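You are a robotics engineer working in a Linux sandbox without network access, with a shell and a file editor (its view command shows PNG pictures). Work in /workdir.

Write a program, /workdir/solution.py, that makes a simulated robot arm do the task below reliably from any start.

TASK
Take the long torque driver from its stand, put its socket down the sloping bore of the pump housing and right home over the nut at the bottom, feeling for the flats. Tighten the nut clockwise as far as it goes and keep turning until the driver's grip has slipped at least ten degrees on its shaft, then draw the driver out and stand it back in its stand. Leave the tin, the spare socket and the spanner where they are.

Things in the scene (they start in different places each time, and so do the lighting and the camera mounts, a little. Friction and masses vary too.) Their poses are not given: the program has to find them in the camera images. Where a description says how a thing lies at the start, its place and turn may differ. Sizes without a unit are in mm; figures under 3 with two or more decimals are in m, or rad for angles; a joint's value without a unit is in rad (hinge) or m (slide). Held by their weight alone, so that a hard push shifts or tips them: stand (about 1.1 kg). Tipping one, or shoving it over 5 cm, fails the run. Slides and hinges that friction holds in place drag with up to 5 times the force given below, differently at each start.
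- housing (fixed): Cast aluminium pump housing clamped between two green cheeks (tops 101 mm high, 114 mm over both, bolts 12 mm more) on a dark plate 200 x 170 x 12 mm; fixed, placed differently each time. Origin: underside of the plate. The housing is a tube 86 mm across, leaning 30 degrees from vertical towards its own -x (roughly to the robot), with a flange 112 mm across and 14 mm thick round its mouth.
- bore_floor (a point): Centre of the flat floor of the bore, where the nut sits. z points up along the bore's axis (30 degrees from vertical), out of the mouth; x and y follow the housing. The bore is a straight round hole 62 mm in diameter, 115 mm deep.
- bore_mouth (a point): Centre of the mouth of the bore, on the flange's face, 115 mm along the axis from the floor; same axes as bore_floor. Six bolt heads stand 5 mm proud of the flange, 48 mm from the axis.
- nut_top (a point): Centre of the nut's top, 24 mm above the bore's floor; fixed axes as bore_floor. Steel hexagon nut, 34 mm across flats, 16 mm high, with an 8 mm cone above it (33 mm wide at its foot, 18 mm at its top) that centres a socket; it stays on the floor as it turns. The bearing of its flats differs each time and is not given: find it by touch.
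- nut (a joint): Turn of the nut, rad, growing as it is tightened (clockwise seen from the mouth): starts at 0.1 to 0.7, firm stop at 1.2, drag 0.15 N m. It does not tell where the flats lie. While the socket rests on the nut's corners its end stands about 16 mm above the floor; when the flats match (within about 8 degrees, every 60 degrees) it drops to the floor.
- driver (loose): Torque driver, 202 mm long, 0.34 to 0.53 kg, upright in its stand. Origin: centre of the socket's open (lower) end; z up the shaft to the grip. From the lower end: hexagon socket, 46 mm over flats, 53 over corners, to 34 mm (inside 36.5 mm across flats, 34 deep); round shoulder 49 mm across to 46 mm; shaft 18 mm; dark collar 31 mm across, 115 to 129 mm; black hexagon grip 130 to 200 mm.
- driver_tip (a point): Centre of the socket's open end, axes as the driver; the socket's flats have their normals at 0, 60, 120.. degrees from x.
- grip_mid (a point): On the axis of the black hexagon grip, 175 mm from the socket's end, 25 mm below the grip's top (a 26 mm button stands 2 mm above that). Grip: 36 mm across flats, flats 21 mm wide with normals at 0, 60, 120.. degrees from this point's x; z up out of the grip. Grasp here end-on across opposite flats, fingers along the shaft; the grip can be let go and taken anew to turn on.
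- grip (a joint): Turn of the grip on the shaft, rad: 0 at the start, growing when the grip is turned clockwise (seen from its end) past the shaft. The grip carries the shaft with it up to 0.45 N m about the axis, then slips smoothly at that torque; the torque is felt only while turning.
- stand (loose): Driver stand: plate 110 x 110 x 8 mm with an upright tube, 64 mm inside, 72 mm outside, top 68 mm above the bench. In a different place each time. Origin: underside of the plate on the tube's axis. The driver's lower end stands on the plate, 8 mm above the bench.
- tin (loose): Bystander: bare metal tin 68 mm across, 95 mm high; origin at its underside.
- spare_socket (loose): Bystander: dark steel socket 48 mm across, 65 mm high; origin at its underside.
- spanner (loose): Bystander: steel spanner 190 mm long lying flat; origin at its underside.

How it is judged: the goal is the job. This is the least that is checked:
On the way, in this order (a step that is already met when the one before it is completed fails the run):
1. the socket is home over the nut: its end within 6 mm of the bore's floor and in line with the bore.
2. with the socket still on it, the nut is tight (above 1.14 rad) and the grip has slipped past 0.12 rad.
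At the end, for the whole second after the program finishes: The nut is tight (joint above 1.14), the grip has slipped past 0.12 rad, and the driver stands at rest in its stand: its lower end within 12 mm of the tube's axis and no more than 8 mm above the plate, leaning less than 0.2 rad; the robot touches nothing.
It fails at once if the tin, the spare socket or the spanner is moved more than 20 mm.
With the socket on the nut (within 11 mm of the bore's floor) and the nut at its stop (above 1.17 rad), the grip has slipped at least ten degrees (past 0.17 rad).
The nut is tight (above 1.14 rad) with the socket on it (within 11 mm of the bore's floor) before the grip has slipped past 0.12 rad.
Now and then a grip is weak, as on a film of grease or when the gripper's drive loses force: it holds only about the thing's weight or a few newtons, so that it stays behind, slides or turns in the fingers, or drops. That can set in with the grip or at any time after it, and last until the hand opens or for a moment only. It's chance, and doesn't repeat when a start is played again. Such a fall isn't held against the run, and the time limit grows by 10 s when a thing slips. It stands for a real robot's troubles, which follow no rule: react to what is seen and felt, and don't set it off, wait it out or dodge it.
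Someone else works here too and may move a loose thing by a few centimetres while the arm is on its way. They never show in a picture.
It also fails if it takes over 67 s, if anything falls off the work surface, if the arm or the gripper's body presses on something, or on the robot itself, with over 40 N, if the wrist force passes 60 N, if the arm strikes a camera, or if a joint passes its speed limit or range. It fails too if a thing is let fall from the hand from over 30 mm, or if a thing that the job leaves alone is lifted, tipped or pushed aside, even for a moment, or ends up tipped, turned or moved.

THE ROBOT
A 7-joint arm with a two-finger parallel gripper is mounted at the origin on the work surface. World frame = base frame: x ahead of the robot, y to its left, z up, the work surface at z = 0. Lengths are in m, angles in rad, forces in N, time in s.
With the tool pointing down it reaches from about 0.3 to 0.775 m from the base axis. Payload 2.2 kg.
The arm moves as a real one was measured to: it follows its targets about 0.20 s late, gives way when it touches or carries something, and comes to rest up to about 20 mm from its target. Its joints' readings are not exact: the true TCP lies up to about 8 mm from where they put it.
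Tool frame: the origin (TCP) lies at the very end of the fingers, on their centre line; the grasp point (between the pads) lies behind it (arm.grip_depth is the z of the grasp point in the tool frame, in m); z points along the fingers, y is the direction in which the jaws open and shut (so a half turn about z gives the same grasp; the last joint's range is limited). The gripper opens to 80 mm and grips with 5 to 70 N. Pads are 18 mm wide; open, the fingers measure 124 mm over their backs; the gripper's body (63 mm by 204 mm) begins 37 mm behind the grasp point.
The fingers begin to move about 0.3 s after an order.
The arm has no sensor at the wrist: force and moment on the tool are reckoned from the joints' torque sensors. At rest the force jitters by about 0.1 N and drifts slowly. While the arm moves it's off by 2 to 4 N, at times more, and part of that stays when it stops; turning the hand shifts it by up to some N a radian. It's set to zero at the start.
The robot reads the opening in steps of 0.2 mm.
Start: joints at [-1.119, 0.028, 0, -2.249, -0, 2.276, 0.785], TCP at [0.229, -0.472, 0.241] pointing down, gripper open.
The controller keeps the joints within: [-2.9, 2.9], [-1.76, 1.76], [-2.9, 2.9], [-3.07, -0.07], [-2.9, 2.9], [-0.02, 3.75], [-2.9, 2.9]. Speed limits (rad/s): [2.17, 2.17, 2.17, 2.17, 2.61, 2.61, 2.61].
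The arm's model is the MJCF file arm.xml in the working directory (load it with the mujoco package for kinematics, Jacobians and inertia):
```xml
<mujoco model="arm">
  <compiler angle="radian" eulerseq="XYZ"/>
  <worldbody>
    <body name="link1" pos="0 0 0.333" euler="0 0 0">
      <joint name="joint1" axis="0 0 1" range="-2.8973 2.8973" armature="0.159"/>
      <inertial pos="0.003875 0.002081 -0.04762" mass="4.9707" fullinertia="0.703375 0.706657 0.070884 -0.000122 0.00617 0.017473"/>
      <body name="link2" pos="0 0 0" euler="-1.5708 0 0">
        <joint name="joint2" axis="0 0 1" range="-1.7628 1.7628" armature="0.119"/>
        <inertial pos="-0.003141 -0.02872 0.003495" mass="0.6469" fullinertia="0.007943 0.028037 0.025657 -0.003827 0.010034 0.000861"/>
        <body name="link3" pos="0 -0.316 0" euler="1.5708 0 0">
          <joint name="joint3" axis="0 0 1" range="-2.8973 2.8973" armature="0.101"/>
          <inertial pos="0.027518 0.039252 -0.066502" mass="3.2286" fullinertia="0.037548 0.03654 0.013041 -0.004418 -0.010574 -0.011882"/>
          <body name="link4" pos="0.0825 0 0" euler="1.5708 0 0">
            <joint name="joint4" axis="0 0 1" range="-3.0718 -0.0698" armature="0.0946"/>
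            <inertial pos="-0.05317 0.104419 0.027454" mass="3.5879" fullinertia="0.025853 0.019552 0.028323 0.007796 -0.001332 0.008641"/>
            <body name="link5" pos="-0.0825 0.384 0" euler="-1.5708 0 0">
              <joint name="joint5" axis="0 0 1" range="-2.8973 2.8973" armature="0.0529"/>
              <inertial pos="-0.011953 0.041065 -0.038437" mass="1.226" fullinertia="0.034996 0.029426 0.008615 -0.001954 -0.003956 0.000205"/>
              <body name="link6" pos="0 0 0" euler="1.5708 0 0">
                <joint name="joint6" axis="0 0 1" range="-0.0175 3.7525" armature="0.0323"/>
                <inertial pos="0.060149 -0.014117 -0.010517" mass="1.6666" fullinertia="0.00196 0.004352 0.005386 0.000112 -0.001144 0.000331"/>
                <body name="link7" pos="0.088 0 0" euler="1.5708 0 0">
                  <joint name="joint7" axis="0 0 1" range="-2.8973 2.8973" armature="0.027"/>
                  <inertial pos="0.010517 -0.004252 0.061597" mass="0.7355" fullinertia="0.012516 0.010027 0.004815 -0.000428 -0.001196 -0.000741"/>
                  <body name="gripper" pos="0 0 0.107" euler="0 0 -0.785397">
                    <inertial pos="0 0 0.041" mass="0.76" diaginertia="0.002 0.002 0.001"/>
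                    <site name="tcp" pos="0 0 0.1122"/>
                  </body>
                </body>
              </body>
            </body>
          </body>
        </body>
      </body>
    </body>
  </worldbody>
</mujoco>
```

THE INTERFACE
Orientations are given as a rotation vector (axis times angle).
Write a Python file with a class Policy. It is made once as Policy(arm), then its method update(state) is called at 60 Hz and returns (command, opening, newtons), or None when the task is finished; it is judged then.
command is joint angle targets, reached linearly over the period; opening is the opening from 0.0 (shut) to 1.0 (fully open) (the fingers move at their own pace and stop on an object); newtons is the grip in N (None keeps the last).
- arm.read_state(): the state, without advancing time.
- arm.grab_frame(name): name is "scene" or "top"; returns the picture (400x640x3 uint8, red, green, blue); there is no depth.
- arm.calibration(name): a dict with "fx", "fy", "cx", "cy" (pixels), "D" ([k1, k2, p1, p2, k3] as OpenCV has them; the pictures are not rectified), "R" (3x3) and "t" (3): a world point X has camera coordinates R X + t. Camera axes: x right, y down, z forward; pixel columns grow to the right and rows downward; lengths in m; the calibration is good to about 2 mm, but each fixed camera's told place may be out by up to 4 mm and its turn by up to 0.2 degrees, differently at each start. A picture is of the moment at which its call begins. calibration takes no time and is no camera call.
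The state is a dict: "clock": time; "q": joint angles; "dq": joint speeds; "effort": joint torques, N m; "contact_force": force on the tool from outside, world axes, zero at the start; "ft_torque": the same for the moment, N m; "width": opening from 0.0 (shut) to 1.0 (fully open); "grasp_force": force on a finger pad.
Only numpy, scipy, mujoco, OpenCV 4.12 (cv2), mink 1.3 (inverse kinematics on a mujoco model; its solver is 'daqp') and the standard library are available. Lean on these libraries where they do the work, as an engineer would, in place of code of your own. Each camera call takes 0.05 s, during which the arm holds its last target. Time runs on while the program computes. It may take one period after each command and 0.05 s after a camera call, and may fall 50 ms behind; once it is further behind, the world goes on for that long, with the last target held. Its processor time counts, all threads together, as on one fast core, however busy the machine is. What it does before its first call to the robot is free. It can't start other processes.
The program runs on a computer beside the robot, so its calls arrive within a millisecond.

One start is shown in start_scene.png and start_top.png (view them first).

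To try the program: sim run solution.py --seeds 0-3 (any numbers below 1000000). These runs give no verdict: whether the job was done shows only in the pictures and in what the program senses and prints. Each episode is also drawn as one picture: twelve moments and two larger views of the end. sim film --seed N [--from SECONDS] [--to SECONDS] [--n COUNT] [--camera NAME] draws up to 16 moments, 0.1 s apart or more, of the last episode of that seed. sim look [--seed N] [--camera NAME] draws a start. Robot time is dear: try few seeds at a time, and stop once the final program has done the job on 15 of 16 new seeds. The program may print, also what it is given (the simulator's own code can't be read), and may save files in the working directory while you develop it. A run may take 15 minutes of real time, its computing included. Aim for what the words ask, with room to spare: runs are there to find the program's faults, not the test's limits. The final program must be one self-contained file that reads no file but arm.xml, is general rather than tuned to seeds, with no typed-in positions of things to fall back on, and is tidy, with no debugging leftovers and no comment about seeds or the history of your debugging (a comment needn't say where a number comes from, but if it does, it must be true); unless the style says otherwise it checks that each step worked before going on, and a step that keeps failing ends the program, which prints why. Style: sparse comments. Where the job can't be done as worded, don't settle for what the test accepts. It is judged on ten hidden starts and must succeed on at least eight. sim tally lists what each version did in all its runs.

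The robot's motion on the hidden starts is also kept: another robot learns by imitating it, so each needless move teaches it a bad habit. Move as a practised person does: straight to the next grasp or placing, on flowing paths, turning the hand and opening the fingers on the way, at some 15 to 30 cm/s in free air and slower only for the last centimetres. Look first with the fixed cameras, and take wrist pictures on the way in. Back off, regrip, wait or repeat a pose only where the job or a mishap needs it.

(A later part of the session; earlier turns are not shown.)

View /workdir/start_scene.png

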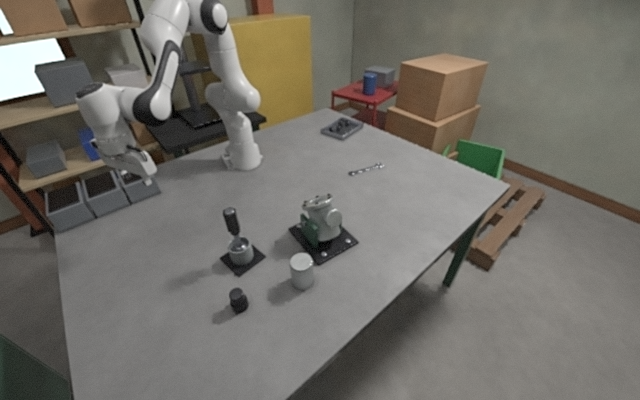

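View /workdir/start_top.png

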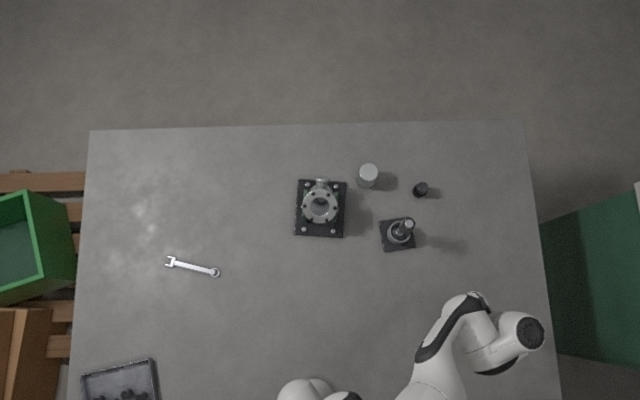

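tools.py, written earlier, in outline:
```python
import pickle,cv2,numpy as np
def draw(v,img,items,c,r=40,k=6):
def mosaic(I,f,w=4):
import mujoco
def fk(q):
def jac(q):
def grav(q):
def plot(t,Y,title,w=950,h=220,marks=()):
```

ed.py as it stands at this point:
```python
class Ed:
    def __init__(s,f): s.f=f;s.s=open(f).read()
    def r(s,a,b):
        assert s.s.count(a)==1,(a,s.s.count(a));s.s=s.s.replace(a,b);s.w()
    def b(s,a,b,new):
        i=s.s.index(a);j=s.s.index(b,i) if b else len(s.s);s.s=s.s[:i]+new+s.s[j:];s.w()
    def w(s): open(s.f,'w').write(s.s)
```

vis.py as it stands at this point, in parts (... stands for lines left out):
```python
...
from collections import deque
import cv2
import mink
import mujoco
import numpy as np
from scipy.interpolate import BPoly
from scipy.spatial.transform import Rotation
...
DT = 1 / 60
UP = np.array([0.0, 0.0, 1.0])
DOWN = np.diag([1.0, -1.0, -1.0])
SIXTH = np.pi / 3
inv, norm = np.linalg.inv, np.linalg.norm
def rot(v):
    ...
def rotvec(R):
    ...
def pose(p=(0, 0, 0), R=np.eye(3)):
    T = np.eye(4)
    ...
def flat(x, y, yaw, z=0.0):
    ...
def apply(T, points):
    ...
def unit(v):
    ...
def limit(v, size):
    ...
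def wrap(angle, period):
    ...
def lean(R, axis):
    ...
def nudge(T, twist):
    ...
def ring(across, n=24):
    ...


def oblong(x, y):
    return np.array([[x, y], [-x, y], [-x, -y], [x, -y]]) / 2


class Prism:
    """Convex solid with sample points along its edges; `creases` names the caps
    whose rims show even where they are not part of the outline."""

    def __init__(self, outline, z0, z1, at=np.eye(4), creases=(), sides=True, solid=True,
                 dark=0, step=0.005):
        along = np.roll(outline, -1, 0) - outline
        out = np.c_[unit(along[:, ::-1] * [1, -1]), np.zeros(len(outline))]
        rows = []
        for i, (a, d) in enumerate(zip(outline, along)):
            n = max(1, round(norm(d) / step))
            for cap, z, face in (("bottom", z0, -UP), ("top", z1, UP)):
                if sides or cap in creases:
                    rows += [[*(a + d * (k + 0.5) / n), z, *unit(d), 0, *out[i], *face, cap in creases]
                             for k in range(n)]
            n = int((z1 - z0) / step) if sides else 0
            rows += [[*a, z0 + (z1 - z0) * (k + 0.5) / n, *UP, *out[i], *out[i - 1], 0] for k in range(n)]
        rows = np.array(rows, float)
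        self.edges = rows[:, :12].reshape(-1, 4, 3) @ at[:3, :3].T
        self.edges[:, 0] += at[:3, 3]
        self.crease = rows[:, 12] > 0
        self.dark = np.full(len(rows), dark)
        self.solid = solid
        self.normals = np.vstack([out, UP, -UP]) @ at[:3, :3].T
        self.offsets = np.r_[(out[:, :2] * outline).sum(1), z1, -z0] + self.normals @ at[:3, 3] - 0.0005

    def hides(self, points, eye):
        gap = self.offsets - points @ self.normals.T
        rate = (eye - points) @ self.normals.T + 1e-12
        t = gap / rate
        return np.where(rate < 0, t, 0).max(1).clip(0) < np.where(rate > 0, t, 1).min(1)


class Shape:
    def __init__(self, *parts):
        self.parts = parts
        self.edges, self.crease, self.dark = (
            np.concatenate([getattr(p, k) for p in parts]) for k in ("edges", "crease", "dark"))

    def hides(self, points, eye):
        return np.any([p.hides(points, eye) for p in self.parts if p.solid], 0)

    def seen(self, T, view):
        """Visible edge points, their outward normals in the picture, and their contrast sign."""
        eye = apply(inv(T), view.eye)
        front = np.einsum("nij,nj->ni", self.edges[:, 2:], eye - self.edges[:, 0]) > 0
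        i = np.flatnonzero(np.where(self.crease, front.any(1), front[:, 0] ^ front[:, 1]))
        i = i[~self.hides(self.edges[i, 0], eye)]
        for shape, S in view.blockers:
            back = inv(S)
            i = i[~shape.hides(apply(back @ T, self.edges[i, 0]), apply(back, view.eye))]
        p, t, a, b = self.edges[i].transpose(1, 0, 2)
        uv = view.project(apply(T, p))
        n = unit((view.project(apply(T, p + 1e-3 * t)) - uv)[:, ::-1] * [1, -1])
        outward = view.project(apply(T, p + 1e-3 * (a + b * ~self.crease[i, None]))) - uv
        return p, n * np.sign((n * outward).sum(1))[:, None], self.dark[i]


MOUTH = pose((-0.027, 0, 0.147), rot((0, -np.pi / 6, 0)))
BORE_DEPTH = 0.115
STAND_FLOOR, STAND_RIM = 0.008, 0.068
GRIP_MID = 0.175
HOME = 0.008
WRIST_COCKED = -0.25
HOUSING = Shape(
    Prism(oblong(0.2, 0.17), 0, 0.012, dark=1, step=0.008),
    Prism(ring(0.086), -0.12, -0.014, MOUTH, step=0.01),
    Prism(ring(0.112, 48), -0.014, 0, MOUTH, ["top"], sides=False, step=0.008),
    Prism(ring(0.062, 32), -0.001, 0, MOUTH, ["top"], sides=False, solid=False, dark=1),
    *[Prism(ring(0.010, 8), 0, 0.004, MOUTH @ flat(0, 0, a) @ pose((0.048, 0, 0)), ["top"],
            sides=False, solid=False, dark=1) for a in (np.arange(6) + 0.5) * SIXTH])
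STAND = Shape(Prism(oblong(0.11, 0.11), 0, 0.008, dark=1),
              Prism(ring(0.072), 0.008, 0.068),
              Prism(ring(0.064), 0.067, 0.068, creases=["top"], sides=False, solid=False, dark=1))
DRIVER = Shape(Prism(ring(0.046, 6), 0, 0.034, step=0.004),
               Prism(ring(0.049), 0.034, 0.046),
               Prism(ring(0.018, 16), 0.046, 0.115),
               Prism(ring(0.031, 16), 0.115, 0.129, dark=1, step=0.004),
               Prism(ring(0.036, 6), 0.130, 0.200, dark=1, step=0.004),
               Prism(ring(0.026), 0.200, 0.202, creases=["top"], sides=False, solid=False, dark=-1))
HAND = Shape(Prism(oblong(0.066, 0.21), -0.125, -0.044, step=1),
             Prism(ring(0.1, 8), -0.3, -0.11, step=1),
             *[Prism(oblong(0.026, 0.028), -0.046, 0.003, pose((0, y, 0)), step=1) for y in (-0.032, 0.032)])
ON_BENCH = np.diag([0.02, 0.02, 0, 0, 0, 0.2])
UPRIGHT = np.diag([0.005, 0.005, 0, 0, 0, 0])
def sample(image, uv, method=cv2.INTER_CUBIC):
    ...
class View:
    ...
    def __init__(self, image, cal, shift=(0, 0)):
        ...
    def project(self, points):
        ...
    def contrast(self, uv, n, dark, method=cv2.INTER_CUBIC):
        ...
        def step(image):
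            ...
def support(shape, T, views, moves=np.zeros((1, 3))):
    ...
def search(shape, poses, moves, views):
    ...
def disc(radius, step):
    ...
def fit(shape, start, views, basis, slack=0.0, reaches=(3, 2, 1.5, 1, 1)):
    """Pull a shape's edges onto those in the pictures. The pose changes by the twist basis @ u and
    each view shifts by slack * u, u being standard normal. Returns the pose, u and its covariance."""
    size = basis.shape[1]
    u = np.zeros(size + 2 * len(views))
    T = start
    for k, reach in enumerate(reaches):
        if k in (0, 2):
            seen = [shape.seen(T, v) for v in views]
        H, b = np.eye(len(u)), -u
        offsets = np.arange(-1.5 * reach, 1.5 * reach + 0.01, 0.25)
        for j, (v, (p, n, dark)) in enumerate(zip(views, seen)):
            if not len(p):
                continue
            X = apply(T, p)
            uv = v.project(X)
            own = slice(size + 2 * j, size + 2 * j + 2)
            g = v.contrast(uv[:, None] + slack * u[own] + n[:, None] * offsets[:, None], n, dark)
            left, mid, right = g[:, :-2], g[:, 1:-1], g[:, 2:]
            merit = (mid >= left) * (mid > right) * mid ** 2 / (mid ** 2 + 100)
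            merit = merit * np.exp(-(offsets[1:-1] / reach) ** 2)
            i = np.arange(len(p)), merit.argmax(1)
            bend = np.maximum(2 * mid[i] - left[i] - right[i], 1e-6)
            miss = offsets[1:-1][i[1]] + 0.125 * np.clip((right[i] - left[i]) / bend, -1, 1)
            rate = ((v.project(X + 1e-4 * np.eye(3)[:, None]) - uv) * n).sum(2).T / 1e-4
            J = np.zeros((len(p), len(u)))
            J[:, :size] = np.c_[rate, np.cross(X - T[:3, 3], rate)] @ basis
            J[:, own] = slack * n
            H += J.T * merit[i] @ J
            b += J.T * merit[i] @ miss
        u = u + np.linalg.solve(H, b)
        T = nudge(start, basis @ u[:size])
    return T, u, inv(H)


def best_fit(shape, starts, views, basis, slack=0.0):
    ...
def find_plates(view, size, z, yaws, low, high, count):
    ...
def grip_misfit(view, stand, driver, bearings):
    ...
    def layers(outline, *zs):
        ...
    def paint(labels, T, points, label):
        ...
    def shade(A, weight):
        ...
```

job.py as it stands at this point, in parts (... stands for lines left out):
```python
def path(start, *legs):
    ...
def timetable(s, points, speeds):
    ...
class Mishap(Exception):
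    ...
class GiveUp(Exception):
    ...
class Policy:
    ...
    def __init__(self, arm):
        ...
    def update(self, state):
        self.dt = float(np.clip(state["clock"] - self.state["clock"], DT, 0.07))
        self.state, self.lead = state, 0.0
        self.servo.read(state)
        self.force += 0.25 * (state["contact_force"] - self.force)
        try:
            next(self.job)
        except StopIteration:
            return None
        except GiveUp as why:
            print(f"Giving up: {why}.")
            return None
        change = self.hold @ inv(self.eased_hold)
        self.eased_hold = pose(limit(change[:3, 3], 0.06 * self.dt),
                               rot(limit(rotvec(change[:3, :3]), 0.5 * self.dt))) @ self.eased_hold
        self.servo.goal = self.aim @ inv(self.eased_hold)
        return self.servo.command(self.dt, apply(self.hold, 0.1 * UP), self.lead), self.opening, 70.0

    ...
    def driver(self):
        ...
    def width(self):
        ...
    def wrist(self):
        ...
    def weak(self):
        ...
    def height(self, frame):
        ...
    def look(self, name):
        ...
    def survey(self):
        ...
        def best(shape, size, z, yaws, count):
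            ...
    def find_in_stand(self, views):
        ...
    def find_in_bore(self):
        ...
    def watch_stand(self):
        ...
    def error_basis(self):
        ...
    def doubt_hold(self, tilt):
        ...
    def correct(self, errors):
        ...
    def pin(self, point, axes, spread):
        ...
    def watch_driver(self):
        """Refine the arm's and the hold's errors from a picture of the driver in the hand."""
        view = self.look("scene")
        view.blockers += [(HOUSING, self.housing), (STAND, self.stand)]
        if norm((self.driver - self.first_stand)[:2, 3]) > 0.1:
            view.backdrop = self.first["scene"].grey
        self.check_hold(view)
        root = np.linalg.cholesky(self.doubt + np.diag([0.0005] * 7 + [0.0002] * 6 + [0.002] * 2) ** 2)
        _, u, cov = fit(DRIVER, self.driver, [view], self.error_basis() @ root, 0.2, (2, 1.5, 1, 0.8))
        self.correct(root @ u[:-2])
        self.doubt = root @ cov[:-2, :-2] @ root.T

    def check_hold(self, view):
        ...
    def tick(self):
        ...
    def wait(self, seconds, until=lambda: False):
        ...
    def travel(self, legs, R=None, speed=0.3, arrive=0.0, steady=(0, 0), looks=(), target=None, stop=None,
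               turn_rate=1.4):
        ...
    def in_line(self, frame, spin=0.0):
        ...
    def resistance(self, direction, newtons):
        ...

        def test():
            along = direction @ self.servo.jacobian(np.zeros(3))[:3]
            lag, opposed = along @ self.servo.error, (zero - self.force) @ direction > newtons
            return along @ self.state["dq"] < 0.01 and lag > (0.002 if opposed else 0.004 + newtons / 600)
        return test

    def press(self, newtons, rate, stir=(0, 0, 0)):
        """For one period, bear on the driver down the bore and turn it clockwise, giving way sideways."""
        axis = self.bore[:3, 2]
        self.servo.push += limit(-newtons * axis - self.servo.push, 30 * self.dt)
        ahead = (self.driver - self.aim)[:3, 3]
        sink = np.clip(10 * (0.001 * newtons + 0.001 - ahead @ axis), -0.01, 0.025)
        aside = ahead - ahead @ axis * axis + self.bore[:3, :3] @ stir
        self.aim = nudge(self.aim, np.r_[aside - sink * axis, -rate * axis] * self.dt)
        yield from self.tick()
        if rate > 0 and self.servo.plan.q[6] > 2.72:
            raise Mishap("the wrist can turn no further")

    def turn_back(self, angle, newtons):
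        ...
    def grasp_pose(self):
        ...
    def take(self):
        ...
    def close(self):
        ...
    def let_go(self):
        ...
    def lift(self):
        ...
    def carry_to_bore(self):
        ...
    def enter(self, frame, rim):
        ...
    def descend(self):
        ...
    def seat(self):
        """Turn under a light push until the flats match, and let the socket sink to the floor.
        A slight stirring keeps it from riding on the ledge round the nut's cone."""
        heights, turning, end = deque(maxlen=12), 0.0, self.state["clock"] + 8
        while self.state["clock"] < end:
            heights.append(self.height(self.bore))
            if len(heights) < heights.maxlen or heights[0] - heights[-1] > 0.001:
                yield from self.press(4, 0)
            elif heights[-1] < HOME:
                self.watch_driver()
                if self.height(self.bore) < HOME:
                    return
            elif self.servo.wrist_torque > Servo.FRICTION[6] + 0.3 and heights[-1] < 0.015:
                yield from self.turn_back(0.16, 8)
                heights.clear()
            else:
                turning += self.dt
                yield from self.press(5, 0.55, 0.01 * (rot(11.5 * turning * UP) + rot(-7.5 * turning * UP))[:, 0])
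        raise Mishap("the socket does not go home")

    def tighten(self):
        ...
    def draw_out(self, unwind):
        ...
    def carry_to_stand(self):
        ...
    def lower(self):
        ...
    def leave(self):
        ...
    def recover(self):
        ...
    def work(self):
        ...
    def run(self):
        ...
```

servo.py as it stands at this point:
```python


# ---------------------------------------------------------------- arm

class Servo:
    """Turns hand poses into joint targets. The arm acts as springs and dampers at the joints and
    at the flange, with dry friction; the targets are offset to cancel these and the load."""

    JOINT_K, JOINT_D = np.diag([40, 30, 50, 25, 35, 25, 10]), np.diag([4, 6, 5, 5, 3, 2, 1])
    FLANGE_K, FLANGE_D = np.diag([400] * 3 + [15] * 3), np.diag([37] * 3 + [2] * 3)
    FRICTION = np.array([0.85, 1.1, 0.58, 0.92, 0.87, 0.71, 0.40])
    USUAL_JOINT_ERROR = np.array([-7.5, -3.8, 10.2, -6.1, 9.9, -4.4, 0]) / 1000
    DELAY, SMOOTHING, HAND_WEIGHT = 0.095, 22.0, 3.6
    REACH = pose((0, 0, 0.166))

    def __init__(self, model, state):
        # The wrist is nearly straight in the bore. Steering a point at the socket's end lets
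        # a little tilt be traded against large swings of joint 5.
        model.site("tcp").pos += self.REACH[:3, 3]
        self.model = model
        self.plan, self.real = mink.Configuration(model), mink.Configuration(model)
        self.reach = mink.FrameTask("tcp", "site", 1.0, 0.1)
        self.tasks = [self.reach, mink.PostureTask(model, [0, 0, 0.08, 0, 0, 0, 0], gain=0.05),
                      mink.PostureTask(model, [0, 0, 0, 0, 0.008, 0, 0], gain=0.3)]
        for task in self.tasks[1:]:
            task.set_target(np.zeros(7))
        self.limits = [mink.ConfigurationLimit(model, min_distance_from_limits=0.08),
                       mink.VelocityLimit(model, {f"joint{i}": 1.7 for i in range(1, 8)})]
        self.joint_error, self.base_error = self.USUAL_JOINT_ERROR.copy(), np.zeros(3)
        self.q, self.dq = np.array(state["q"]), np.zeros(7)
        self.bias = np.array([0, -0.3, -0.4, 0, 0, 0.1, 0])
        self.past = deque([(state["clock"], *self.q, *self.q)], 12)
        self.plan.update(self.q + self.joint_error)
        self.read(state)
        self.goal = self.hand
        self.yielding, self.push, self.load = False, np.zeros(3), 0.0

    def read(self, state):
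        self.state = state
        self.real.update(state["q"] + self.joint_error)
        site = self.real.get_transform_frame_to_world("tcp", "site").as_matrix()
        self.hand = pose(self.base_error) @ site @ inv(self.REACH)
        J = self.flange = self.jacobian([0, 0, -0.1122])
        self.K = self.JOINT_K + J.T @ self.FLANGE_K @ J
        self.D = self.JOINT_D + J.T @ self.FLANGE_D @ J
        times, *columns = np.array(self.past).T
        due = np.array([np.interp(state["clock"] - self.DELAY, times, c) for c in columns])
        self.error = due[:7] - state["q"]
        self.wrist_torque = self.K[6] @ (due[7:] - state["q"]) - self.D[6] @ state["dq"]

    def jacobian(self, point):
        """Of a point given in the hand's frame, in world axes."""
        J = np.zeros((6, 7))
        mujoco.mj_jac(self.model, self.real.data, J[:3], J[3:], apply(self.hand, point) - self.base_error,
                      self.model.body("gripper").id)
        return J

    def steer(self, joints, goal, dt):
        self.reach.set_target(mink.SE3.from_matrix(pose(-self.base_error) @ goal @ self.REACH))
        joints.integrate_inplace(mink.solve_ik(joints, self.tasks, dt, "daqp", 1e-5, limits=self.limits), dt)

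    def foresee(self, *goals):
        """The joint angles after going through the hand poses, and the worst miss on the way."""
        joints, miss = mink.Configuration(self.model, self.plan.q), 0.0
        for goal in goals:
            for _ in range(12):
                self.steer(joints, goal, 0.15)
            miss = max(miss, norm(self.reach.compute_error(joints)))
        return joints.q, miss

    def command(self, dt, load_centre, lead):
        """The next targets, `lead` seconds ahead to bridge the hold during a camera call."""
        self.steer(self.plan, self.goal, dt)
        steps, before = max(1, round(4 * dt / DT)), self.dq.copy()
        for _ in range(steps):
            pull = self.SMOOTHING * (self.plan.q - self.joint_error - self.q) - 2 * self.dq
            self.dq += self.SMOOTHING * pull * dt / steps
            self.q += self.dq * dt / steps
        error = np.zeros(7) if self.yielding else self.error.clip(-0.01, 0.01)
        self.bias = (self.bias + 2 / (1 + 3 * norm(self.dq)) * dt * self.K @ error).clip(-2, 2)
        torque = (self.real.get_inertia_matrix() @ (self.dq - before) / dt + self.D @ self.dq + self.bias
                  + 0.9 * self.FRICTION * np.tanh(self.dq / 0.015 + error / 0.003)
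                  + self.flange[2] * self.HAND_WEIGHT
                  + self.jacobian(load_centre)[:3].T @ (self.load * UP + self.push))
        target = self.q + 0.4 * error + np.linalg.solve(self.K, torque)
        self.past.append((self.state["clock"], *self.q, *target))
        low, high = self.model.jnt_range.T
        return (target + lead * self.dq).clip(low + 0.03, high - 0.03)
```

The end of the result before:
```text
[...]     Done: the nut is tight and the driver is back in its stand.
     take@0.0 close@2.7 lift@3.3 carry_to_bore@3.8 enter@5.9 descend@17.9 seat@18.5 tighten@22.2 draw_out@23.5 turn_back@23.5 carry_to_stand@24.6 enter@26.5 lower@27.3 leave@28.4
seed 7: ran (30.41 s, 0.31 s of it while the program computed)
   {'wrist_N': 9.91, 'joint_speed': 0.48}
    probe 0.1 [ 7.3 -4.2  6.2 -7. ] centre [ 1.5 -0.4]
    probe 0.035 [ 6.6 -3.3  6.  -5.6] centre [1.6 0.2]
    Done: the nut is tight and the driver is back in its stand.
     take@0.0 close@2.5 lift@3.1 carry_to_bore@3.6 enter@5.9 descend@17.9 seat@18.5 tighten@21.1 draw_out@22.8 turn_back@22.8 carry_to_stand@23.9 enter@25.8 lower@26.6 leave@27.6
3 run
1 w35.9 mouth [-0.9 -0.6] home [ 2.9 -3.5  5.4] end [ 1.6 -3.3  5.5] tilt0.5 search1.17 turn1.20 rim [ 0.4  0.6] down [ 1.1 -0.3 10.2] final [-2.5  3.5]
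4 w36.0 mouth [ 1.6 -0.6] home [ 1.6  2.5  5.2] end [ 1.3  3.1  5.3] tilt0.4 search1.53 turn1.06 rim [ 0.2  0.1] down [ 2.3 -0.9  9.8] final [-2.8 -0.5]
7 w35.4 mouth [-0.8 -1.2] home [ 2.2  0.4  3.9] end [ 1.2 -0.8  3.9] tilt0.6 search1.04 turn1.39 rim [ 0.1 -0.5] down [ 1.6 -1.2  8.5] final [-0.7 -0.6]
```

```bash
cd /workdir; cat > parts.py <<'E'
from vis import *;from tools import *;import sys
acc={0:[],1:[]}
for s in range(10):
    d=pickle.load(open(f'data/rk{s}.pkl','rb'));t=np.array([l['clock'] for l in d['L']])
    for k,p in enumerate(d['pics']):
        if p['name']!='scene':continue
        if k==2:T=pose((*p['stand'][:2,3],.008),p['after'][:3,:3]);c=0
        elif k>2 and p['after'][2,3]>.11:T=p['after'];c=1
        else:continue
        v=View(np.dstack([p['im']]*3),p['cal'],p['shift']);r=unit(T[:3,3]-v.eye);a=unit(np.cross(r,T[:3,2]))
        if c==1 and not .66<-r@T[:3,2]<.76 and abs(r@T[:3,2])>.3:continue
        if c==1 and abs(r@T[:3,2])<=.3:c=2
        X=T[:3,3]+np.arange(.23,-.04,-.00025)[:,None,None]*T[:3,2]+np.arange(-.05,.05,.00025)[None,:,None]*a
        im=sample(v.grey,v.project(X));im=im/np.median(im[:,:20])*170
        P=apply(T,DRIVER.seen(T,v)[0]);n=np.cross(a,T[:3,2]);P=v.eye+(P-v.eye)*(((T[:3,3]-v.eye)@n)/((P-v.eye)@n))[:,None]-T[:3,3]
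        acc.setdefault(c,[]).append((im,np.c_[P@a+.05,.23-P@T[:3,2]]*4000))
I=[]
for c in acc:
    im=np.dstack([np.median([x[0] for x in acc[c]],0).clip(0,255).astype('u1')]*3)
    for x in acc[c][:3]:
        for u in x[1]:cv2.circle(im,tuple(u.astype(int)),1,(0,0,255),-1)
    I.append(im)
mosaic(I,'c.png',3)
E
python parts.py; cat > se.py <<'E'
from vis import *;from tools import *;import sys
I=[]
for s in sys.argv[1:]:
    d=pickle.load(open(f'data/r{s}.pkl','rb'));L={k:np.array([l[k] for l in d['L']]) for k in d['L'][0]};t=L['clock'];mk={n:np.searchsorted(t,x) for x,n in d['marks'][::-1]}
    m=slice(mk['seat']-20,mk['tighten']+40);p,a=(apply(inv(d['bore']),L[k][:,:3,3])*1e3 for k in('driver','aim'));F=L['contact_force']@d['bore'][:3,2]
    I.append(plot(t[m],np.c_[p[:,:2],(p[:,2]-p[mk['tighten']-1,2]-10).clip(-5,10),a[:,:2],(F-F[m][0]).clip(-5,14),L['q'][:,6]*5][m],s+' x y h aimx aimy F q7*5',h=350,marks=d['marks']))
mosaic(I,'b.png',2)
E
python se.py 1 4 7 k7 k1 k9
```

View /workdir/c.png

View /workdir/b.png

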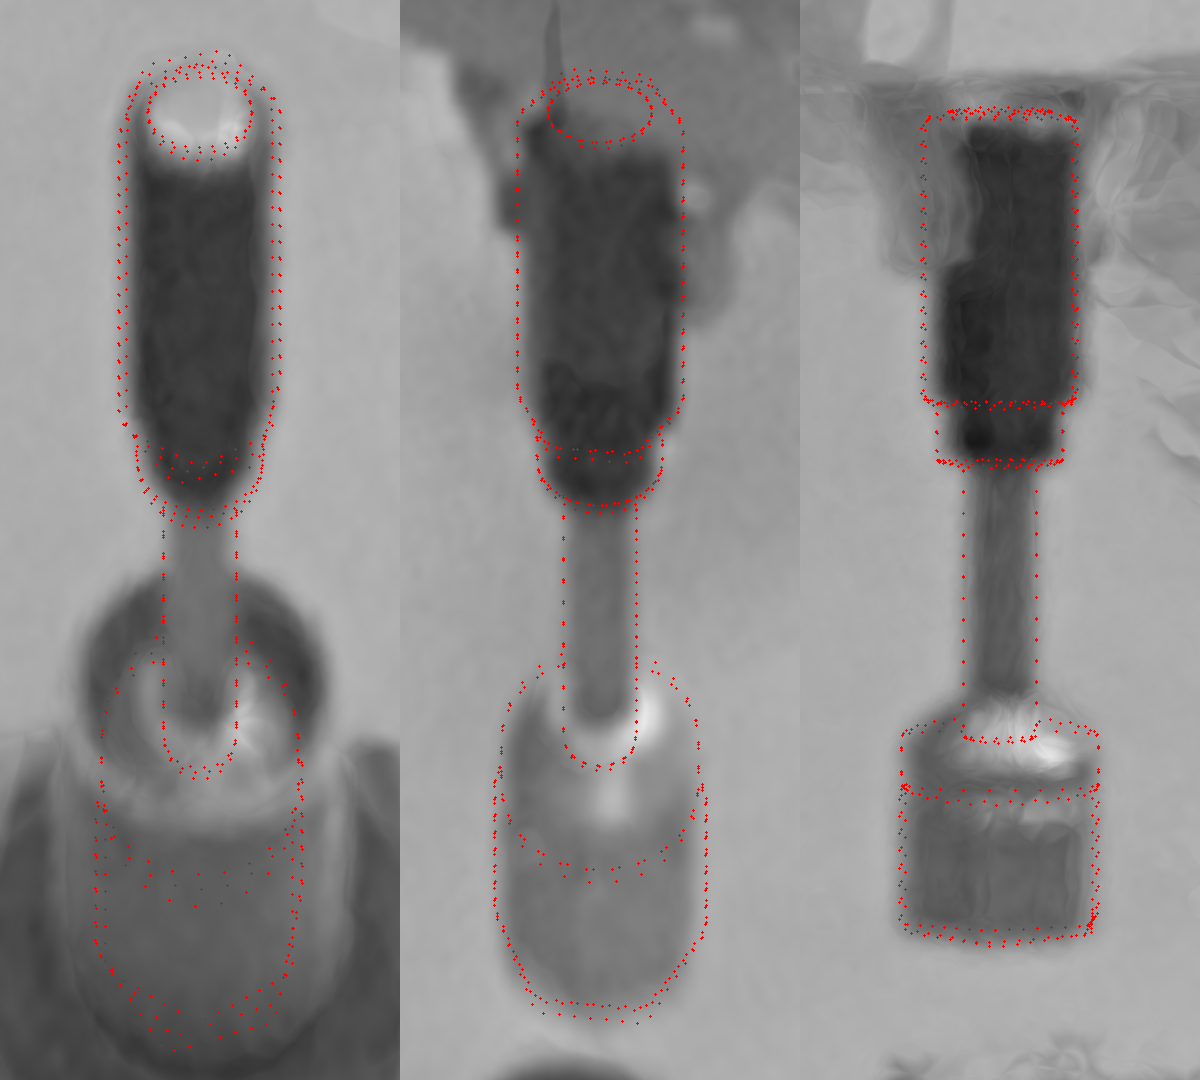

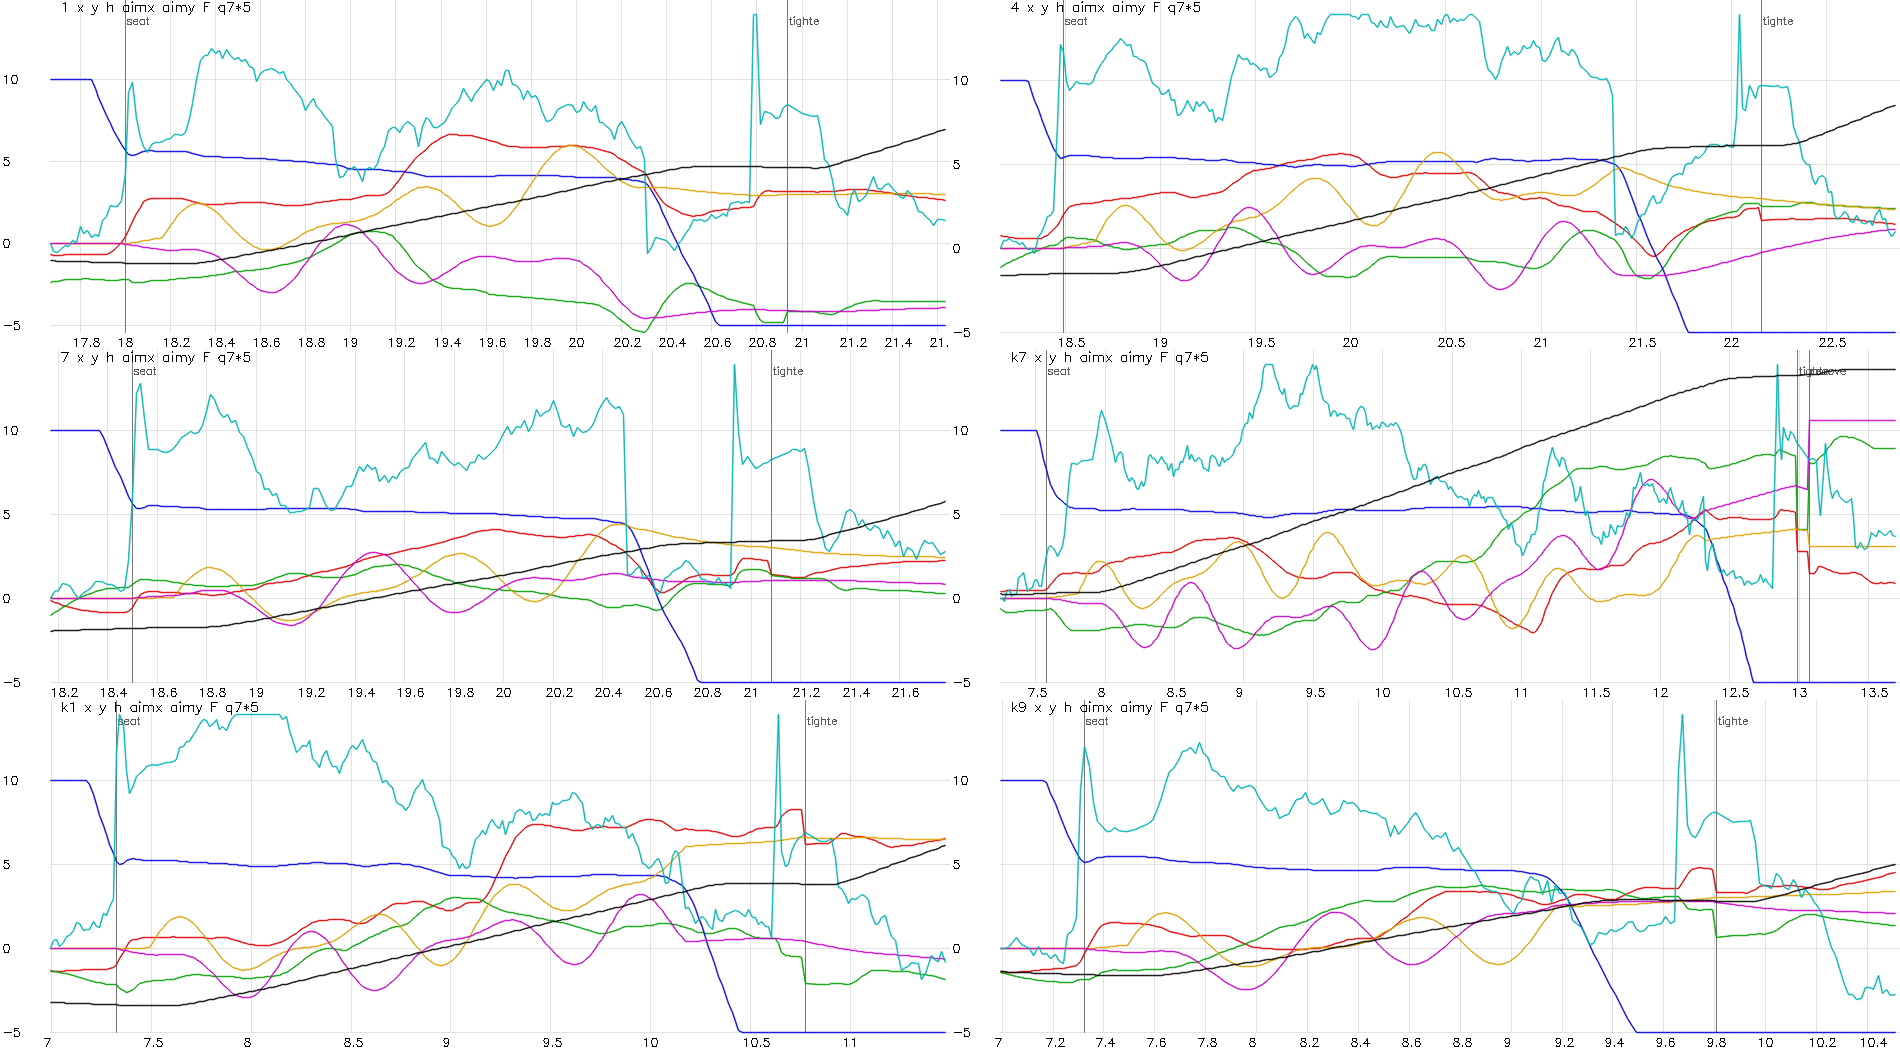

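```bash
cd /workdir; python - <<'E'
from ed import Ed
e=Ed('vis.py')
e.b('    """Convex solid','        along =','''    """Convex solid with sample points along its edges. Edges count where they form its outline;
    with `face`, only the rim of its top counts, and all of that."""

    def __init__(self, outline, z0, z1, at=np.eye(4), face=False, rims=(1, 1), solid=True, dark=0, step=0.005):
''')
e.b('            for cap, z, face','            rows += [[*a, z0','''            for z, cap, shown in ((z0, -UP, rims[0] and not face), (z1, UP, rims[1])):
                if shown:
                    rows += [[*(a + d * (k + 0.5) / n), z, *unit(d), 0, *out[i], *cap, face] for k in range(n)]
            n = 0 if face else int((z1 - z0) / step)
''')
e.s=e.s.replace('["top"],\n            sides=False,','\n            face=True,').replace(', \n',',\n').replace('creases=["top"], sides=False','face=True').replace('["top"], sides=False','face=True')
e.b('DRIVER = Shape','               Prism(ring(0.036','''DRIVER = Shape(Prism(ring(0.046, 6), 0, 0.034, rims=(1, 0), step=0.004),
               Prism(ring(0.018, 16), 0.055, 0.115, rims=(0, 0)),
               Prism(ring(0.031, 16), 0.115, 0.129, rims=(1, 0), dark=1, step=0.004),
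''')
e.r('''each view shifts by slack * u, u being standard normal. Returns the pose, u and its covariance."""''','''each view shifts by slack * u, u being standard normal; its last entry is the swelling or
    shrinking of outlines by blur. Returns the pose, u and its covariance."""''')
e.r('size + 2 * len(views))','size + 2 * len(views) + 1)')
e.r('n[:, None] * offsets[:, None], n','n[:, None] * (offsets[:, None] + 0.3 * u[-1]), n')
e.r('J[:, own] = slack * n','J[:, own], J[:, -1] = slack * n, 0.3')
e=Ed('job.py');e.r('u[:-2]','u[:15]');e.r('cov[:-2, :-2]','cov[:15, :15]')
e.r('stir=(0, 0, 0)','stir=(0, 0)')
e.r('''        self.servo.push += limit(-newtons * axis - self.servo.push, 30 * self.dt)''','''        self.servo.push += limit(self.bore[:3, :3] @ (*stir, -newtons) - self.servo.push, 80 * self.dt)''')
e.r(' + self.bore[:3, :3] @ stir','')
e.r('(0.001 * newtons + 0.001 - ahead','(P.get("lead",.004) - ahead')
e.r('self.press(5, 0.55, 0.01 * (rot(11.5 * turning * UP) + rot(-7.5 * turning * UP))[:, 0])','self.press(P["push"], P["rate"], P["stir"] / 2 * (rot(P["w1"] * turning * UP) + rot(P["w2"] * turning * UP))[:2, 0])')
e.r('self.press(4, 0)','self.press(P["push"], 0)')
e.r('np.r_[aside -','np.r_[P["leak"]*aside -')
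e.r('apply(self.hold, 0.1 * UP)','self.hold')
e=Ed('servo.py');e.r('load_centre, lead','hold, lead')
e.r('''self.HAND_WEIGHT
                  + self.jacobian(load_centre)[:3].T @ (self.load * UP + self.push))''','''self.HAND_WEIGHT + self.jacobian(apply(hold, 0.1 * UP))[2] * self.load
                  + self.push @ self.jacobian(hold[:3, 3])[:3])''')
E
python batch.py k{0..9} | grep -A1 '0.002'
cat vis.py servo.py job.py > mocksol.py; cat > mock.py <<'E'
import mocksol as S;from mocksol import *;import sys,multiprocessing as mp
def trial(a):
    P,seed=a;S.P=P;rng=np.random.default_rng(seed)
    B=flat(rng.uniform(.5,.69),rng.uniform(0,.2),rng.uniform(-.2,.45))@MOUTH@pose(-.115*UP);mu=rng.uniform(.25,.7)
    v=lambda *L:' '.join('%g %g %g'%(*p,z) for r,z in L for p in r);qt=lambda R:'%g %g %g %g'%tuple(Rotation.from_matrix(R).as_quat()[[3,0,1,2]])
    N=B@flat(*rng.normal(0,.002,2),rng.uniform(0,7));h=ring(.034,6);i,o=ring(.0365,6),ring(.046,6)
    x=open('arm.xml').read().replace('<worldbody>',f'<option timestep="0.00208333" gravity="0 0 0" cone="elliptic" impratio="5"/><default><geom friction="{mu}" solref=".005 1" solimp=".95 .99 .001"/><joint solimpfriction=".99 .999 .001" solreffriction=".005 1"/></default><asset><mesh name="n" vertex="{v((h,0),(h,.016))}"/><mesh name="c" vertex="{v((ring(.0328),.016),(ring(.018),.024))}"/><mesh name="w" vertex="{v((i[:2],0),(o[:2],0),(i[:2],.034),(o[:2],.034))}"/></asset><worldbody><body pos="{N[0,3]} {N[1,3]} {N[2,3]}" quat="{qt(N[:3,:3])}"><geom type="mesh" mesh="n"/><geom type="mesh" mesh="c"/><geom type="box" size=".04 .04 .01" pos="0 0 -.01"/></body>')
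    x=x.replace('<site name="tcp"',f'<body pos="{rng.normal(0,.0015)} 0 .2784" euler="3.14159 0 0">'+''.join(f'<geom type="mesh" mesh="w" mass=".04" euler="0 0 {k*SIXTH}"/>' for k in range(6))+'</body><site name="tcp"')
    m=mujoco.MjModel.from_xml_string(x);d=mujoco.MjData(m);m.dof_frictionloss[:]=Servo.FRICTION*rng.uniform(.85,1.15,7);Servo.USUAL_JOINT_ERROR*=0
    st=lambda:dict(clock=d.time,q=d.qpos.copy(),dq=d.qvel.copy(),contact_force=np.zeros(3),width=.45,grasp_force=70)
    class A:grip_depth=-.0088;read_state=staticmethod(st)
    d.qpos[:]=[0,0,0,-2.3,0,2.5,0];p=Policy(A);T=B@pose(.04*UP,rot(UP*1.8));q=p.servo.foresee(*[T@inv(p.hold)]*2)[0];q[6]=-.25;d.qpos[:]=q
    p=Policy(A);p.bore=B;p.watch_driver=lambda:0;p.servo.yielding=True;p.servo.HAND_WEIGHT=0;p.servo.bias=rng.normal(0,.2,7)*Servo.FRICTION;out=[3,9]
    def job():
        yield from p.descend();t=d.time
        try:yield from p.seat();out[:]=d.qpos[6]+.25,d.time-t
        except Mishap:pass
    p.job=job();C=[q]*7;J=np.zeros((6,7))
    while (r:=p.update(st())) is not None:
        C.append(r[0]);K,D=p.servo.K,p.servo.D
        for k in range(8):d.qfrc_applied[:]=K@(C[-7]+(C[-6]-C[-7])*(k+1)/8-d.qpos)-D@d.qvel;mujoco.mj_step(m,d)
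    return out
if __name__=='__main__':
  base=dict(push=2,lead=.004,rate=.55,stir=3,w1=11.5,w2=-7.5,leak=1)
  with mp.Pool(4) as pool:
    for ch in eval(sys.argv[1]):
        r=np.array(pool.map(trial,[({**base,**ch},s) for s in range(int(sys.argv[2]))]));print(ch,r.mean(0).round(2),'>1.25:',(r[:,0]>1.25).mean().round(2),'fail',(r[:,0]==3).mean().round(2),flush=True)
E
export OPENBLAS_NUM_THREADS=1; time python mock.py "[dict(push=5,lead=.006,stir=.5),dict(stir=0),{},dict(stir=1.5),dict(stir=5),dict(push=1,lead=.003),dict(push=5),dict(leak=3),dict(leak=0),dict(w1=9,w2=9),dict(w1=-9,w2=-9),dict(w1=18,w2=-12,stir=4),dict(rate=.4)]" 60
```

```text
none 0.002 nll 356.3 [ 0.0  0.0  0.0  0.0  0.0  0.0  0.0] [ 0.0  0.0  0.0  0.0  0.0  0.0  0.0] [ 0.0  0.0  0.0] [ 1.5  5.2  0.0  1.8]
      {'nut0': 1.0, 'nut1': 1.1, 'nut2': 0.6, 'pin0': 0.8, 'pin2': 0.6, 'sa': 0.7, 'sb': 0.7, 'ta': 1.8, 'tilt': 7.7} holdx [ 3.2  6.2  1.3  2.5  3.2  3.9  3.1  1.6  1.9  2.8] z [-0.4 -2.4 -0.3 -2.0 -1.7 -2.0 -4.0 -0.6 -0.9 -1.5]
--
off 0.002 nll 283.3 [-9.0 -2.0 11.1 -5.6  8.4 -5.9 18.9] [ 0.0  0.0  0.0  0.0  0.0  0.0  0.0] [ 0.0  0.0  0.0] [ 1.1  4.2  0.0  2.4]
      {'nut0': 0.9, 'nut1': 1.0, 'nut2': 0.5, 'pin0': 0.9, 'pin2': 0.5, 'sa': 0.5, 'sb': 0.6, 'ta': 1.8, 'tilt': 6.3} holdx [ 5.0  7.0  2.6  4.2  5.1  5.9  5.0  4.3  3.4  3.7] z [ 0.5 -1.6 -0.0 -0.9 -0.8 -0.6 -2.4 -0.9 -0.0 -0.6]
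--
flex 0.002 nll 320.1 [ 0.0  0.0  0.0  0.0  0.0  0.0  0.0] [ 0.0  3.5  9.4 41.6 -8.4 53.1  0.1] [ 0.0  0.0  0.0] [ 1.6  3.9  0.0  2.5]
      {'nut0': 1.0, 'nut1': 1.1, 'nut2': 0.5, 'pin0': 0.9, 'pin2': 0.6, 'sa': 0.5, 'sb': 0.6, 'ta': 1.9, 'tilt': 7.4} holdx [ 4.1  6.9  2.7  3.6  5.0  5.4  4.1  4.6  3.0  3.5] z [-2.4 -3.5 -2.0 -3.4 -3.3 -3.5 -5.7 -3.0 -2.2 -2.7]
--
both 0.002 nll 283.5 [-9.6 -8.6 11.8 -6.3  8.0 -6.9 19.0] [ 0.0 12.2  5.6  6.8 -1.9 -5.8  0.1] [ 0.0  0.0  0.0] [ 0.6  4.4  0.0  2.7]
      {'nut0': 0.9, 'nut1': 1.0, 'nut2': 0.5, 'pin0': 0.7, 'pin2': 0.5, 'sa': 0.5, 'sb': 0.6, 'ta': 1.7, 'tilt': 6.3} holdx [ 5.1  7.0  3.0  4.4  5.5  6.0  5.1  4.7  3.6  3.6] z [ 0.9 -1.3  0.5 -0.3 -0.2  0.1 -2.0 -0.6  0.4 -0.3]
--
all 0.002 nll 286.8 [-8.6 -7.0 11.0 -6.6  7.2 -6.4 18.5] [ 0.0 12.3  4.8  8.6 -2.0 -4.8  0.0] [ 0.4  0.1  1.6] [ 0.7  4.2  0.0  2.7]
      {'nut0': 0.9, 'nut1': 1.0, 'nut2': 0.5, 'pin0': 0.6, 'pin2': 0.5, 'sa': 0.5, 'sb': 0.6, 'ta': 1.7, 'tilt': 6.3} holdx [ 5.1  6.9  3.0  4.4  5.5  6.0  5.0  4.6  3.5  3.6] z [ 1.1 -0.9  1.0  0.1  0.3  0.3 -1.7 -0.2  0.8  0.1]
{'push': 5, 'lead': 0.006, 'stir': 0.5} [1.65 4.45] >1.25: 0.65 fail 0.15
{'stir': 0} [2.38 7.16] >1.25: 0.8 fail 0.65
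{} [2.18 6.73] >1.25: 0.75 fail 0.57
{'stir': 1.5} [2.42 7.25] >1.25: 0.83 fail 0.67
{'stir': 5} [2.01 6.14] >1.25: 0.67 fail 0.47
{'push': 1, 'lead': 0.003} [2.7  8.23] >1.25: 0.92 fail 0.85
{'push': 5} [1.51 4.35] >1.25: 0.53 fail 0.17
{'leak': 3} [2.27 6.94] >1.25: 0.77 fail 0.62
{'leak': 0} [2.13 6.48] >1.25: 0.73 fail 0.53
{'w1': 9, 'w2': 9} [2.34 7.  ] >1.25: 0.8 fail 0.58
{'w1': -9, 'w2': -9} [2.13 6.55] >1.25: 0.72 fail 0.57
{'w1': 18, 'w2': -12, 'stir': 4} [2.13 6.64] >1.25: 0.67 fail 0.6
{'rate': 0.4} [2.   6.52] >1.25: 0.68 fail 0.45

real	0m54.912s
user	3m13.343s
sys	0m1.287s
```

```bash
cd /workdir; export OPENBLAS_NUM_THREADS=1; time python mock.py "[dict(push=p,stir=s,rate=r) for p in (5,8,12) for s in (0,3,6) for r in (.55,.35)]+[dict(push=8,stir=5,w1=18,w2=-12),dict(push=8,stir=4,w1=10,w2=10),dict(push=8,stir=4,w1=-10,w2=-10),dict(push=8,stir=0,leak=4),dict(push=8,stir=0,leak=0),dict(push=2,lead=.014,stir=0),dict(push=2,lead=.014,stir=5)]" 60
```

```text
{'push': 5, 'stir': 0, 'rate': 0.55} [1.88 5.25] >1.25: 0.73 fail 0.27
{'push': 5, 'stir': 0, 'rate': 0.35} [1.67 5.69] >1.25: 0.67 fail 0.2
{'push': 5, 'stir': 3, 'rate': 0.55} [1.51 4.35] >1.25: 0.53 fail 0.17
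{'push': 5, 'stir': 3, 'rate': 0.35} [1.47 5.2 ] >1.25: 0.57 fail 0.1
{'push': 5, 'stir': 6, 'rate': 0.55} [1.31 3.91] >1.25: 0.38 fail 0.12
{'push': 5, 'stir': 6, 'rate': 0.35} [1.19 4.41] >1.25: 0.27 fail 0.15
{'push': 8, 'stir': 0, 'rate': 0.55} [1.52 4.09] >1.25: 0.6 fail 0.13
{'push': 8, 'stir': 0, 'rate': 0.35} [1.37 4.79] >1.25: 0.52 fail 0.12
{'push': 8, 'stir': 3, 'rate': 0.55} [1.31 3.47] >1.25: 0.48 fail 0.02
{'push': 8, 'stir': 3, 'rate': 0.35} [1.26 4.46] >1.25: 0.45 fail 0.03
{'push': 8, 'stir': 6, 'rate': 0.55} [1.27 3.56] >1.25: 0.37 fail 0.1
{'push': 8, 'stir': 6, 'rate': 0.35} [0.99 3.74] >1.25: 0.22 fail 0.03
{'push': 12, 'stir': 0, 'rate': 0.55} [1.29 3.44] >1.25: 0.5 fail 0.07
{'push': 12, 'stir': 0, 'rate': 0.35} [1.2  4.32] >1.25: 0.43 fail 0.03
{'push': 12, 'stir': 3, 'rate': 0.55} [1.16 3.08] >1.25: 0.43 fail 0.0
{'push': 12, 'stir': 3, 'rate': 0.35} [1.2  4.31] >1.25: 0.4 fail 0.05
{'push': 12, 'stir': 6, 'rate': 0.55} [1.11 3.06] >1.25: 0.32 fail 0.05
{'push': 12, 'stir': 6, 'rate': 0.35} [1.01 3.72] >1.25: 0.23 fail 0.03
{'push': 8, 'stir': 5, 'w1': 18, 'w2': -12} [1.26 3.38] >1.25: 0.4 fail 0.05
{'push': 8, 'stir': 4, 'w1': 10, 'w2': 10} [1.54 4.3 ] >1.25: 0.5 fail 0.2
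{'push': 8, 'stir': 4, 'w1': -10, 'w2': -10} [1.05 2.97] >1.25: 0.3 fail 0.03
{'push': 8, 'stir': 0, 'leak': 4} [1.54 4.17] >1.25: 0.6 fail 0.15
{'push': 8, 'stir': 0, 'leak': 0} [1.51 4.05] >1.25: 0.62 fail 0.12
{'push': 2, 'lead': 0.014, 'stir': 0} [1.54 4.28] >1.25: 0.53 fail 0.22
{'push': 2, 'lead': 0.014, 'stir': 5} [1.33 3.66] >1.25: 0.37 fail 0.12

real	1m24.684s
user	5m6.164s
sys	0m1.607s
```

```bash
cd /workdir; export OPENBLAS_NUM_THREADS=1; sed -i 's/uniform(.25,.7)/uniform(.15,.6)/' mock.py; sed -i 's/self.press(P\["push"\], 0)/self.press(5, 0)/; s/self.press(P\["push"\], P/self.press(P["push"]+P.get("tap",0)*np.sin(P.get("wt",15)*turning), P/; s/80 \* self.dt/150 * self.dt/' job.py; cat vis.py servo.py job.py > mocksol.py;  time python mock.py "[dict(push=5,lead=.006,stir=.5)]+[dict(push=p,stir=s,rate=.45,w1=w,w2=w) for p in (7,10) for s in (3,5,7) for w in (-6,-12,-20)]+[dict(push=7,tap=7,stir=s,rate=.45,w1=-10,w2=-10,wt=w) for s in(0,4) for w in (14,22)]+[dict(push=9,stir=9,rate=.45)]" 80
```

```text
{'push': 5, 'lead': 0.006, 'stir': 0.5} [1.71 4.56] >1.25: 0.65 fail 0.19
{'push': 7, 'stir': 3, 'rate': 0.45, 'w1': -6, 'w2': -6} [1.07 3.5 ] >1.25: 0.35 fail 0.04
{'push': 7, 'stir': 3, 'rate': 0.45, 'w1': -12, 'w2': -12} [1.19 3.69] >1.25: 0.44 fail 0.02
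{'push': 7, 'stir': 3, 'rate': 0.45, 'w1': -20, 'w2': -20} [1.28 3.99] >1.25: 0.46 fail 0.08
{'push': 7, 'stir': 5, 'rate': 0.45, 'w1': -6, 'w2': -6} [1.   3.39] >1.25: 0.24 fail 0.09
{'push': 7, 'stir': 5, 'rate': 0.45, 'w1': -12, 'w2': -12} [0.81 2.81] >1.25: 0.15 fail 0.01
{'push': 7, 'stir': 5, 'rate': 0.45, 'w1': -20, 'w2': -20} [1.1 3.6] >1.25: 0.31 fail 0.09
{'push': 7, 'stir': 7, 'rate': 0.45, 'w1': -6, 'w2': -6} [1.43 4.56] >1.25: 0.4 fail 0.25
{'push': 7, 'stir': 7, 'rate': 0.45, 'w1': -12, 'w2': -12} [0.9  3.11] >1.25: 0.15 fail 0.08
{'push': 7, 'stir': 7, 'rate': 0.45, 'w1': -20, 'w2': -20} [0.83 2.88] >1.25: 0.15 fail 0.04
{'push': 10, 'stir': 3, 'rate': 0.45, 'w1': -6, 'w2': -6} [1.12 3.53] >1.25: 0.38 fail 0.04
{'push': 10, 'stir': 3, 'rate': 0.45, 'w1': -12, 'w2': -12} [1.22 3.67] >1.25: 0.5 fail 0.0
{'push': 10, 'stir': 3, 'rate': 0.45, 'w1': -20, 'w2': -20} [1.37 4.08] >1.25: 0.55 fail 0.08
{'push': 10, 'stir': 5, 'rate': 0.45, 'w1': -6, 'w2': -6} [0.89 2.98] >1.25: 0.19 fail 0.01
{'push': 10, 'stir': 5, 'rate': 0.45, 'w1': -12, 'w2': -12} [0.86 2.86] >1.25: 0.18 fail 0.02
{'push': 10, 'stir': 5, 'rate': 0.45, 'w1': -20, 'w2': -20} [0.85 2.93] >1.25: 0.22 fail 0.01
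{'push': 10, 'stir': 7, 'rate': 0.45, 'w1': -6, 'w2': -6} [0.93 3.12] >1.25: 0.21 fail 0.04
{'push': 10, 'stir': 7, 'rate': 0.45, 'w1': -12, 'w2': -12} [0.73 2.58] >1.25: 0.1 fail 0.02
{'push': 10, 'stir': 7, 'rate': 0.45, 'w1': -20, 'w2': -20} [0.77 2.63] >1.25: 0.11 fail 0.0
{'push': 7, 'tap': 7, 'stir': 0, 'rate': 0.45, 'w1': -10, 'w2': -10, 'wt': 14} [1.82 5.38] >1.25: 0.75 fail 0.24
{'push': 7, 'tap': 7, 'stir': 0, 'rate': 0.45, 'w1': -10, 'w2': -10, 'wt': 22} [1.92 5.53] >1.25: 0.8 fail 0.25
{'push': 7, 'tap': 7, 'stir': 4, 'rate': 0.45, 'w1': -10, 'w2': -10, 'wt': 14} [1.03 3.42] >1.25: 0.25 fail 0.04
{'push': 7, 'tap': 7, 'stir': 4, 'rate': 0.45, 'w1': -10, 'w2': -10, 'wt': 22} [0.95 3.27] >1.25: 0.21 fail 0.05
{'push': 9, 'stir': 9, 'rate': 0.45} [0.88 2.98] >1.25: 0.2 fail 0.02

real	1m40.625s
user	5m59.021s
sys	0m1.819s
```

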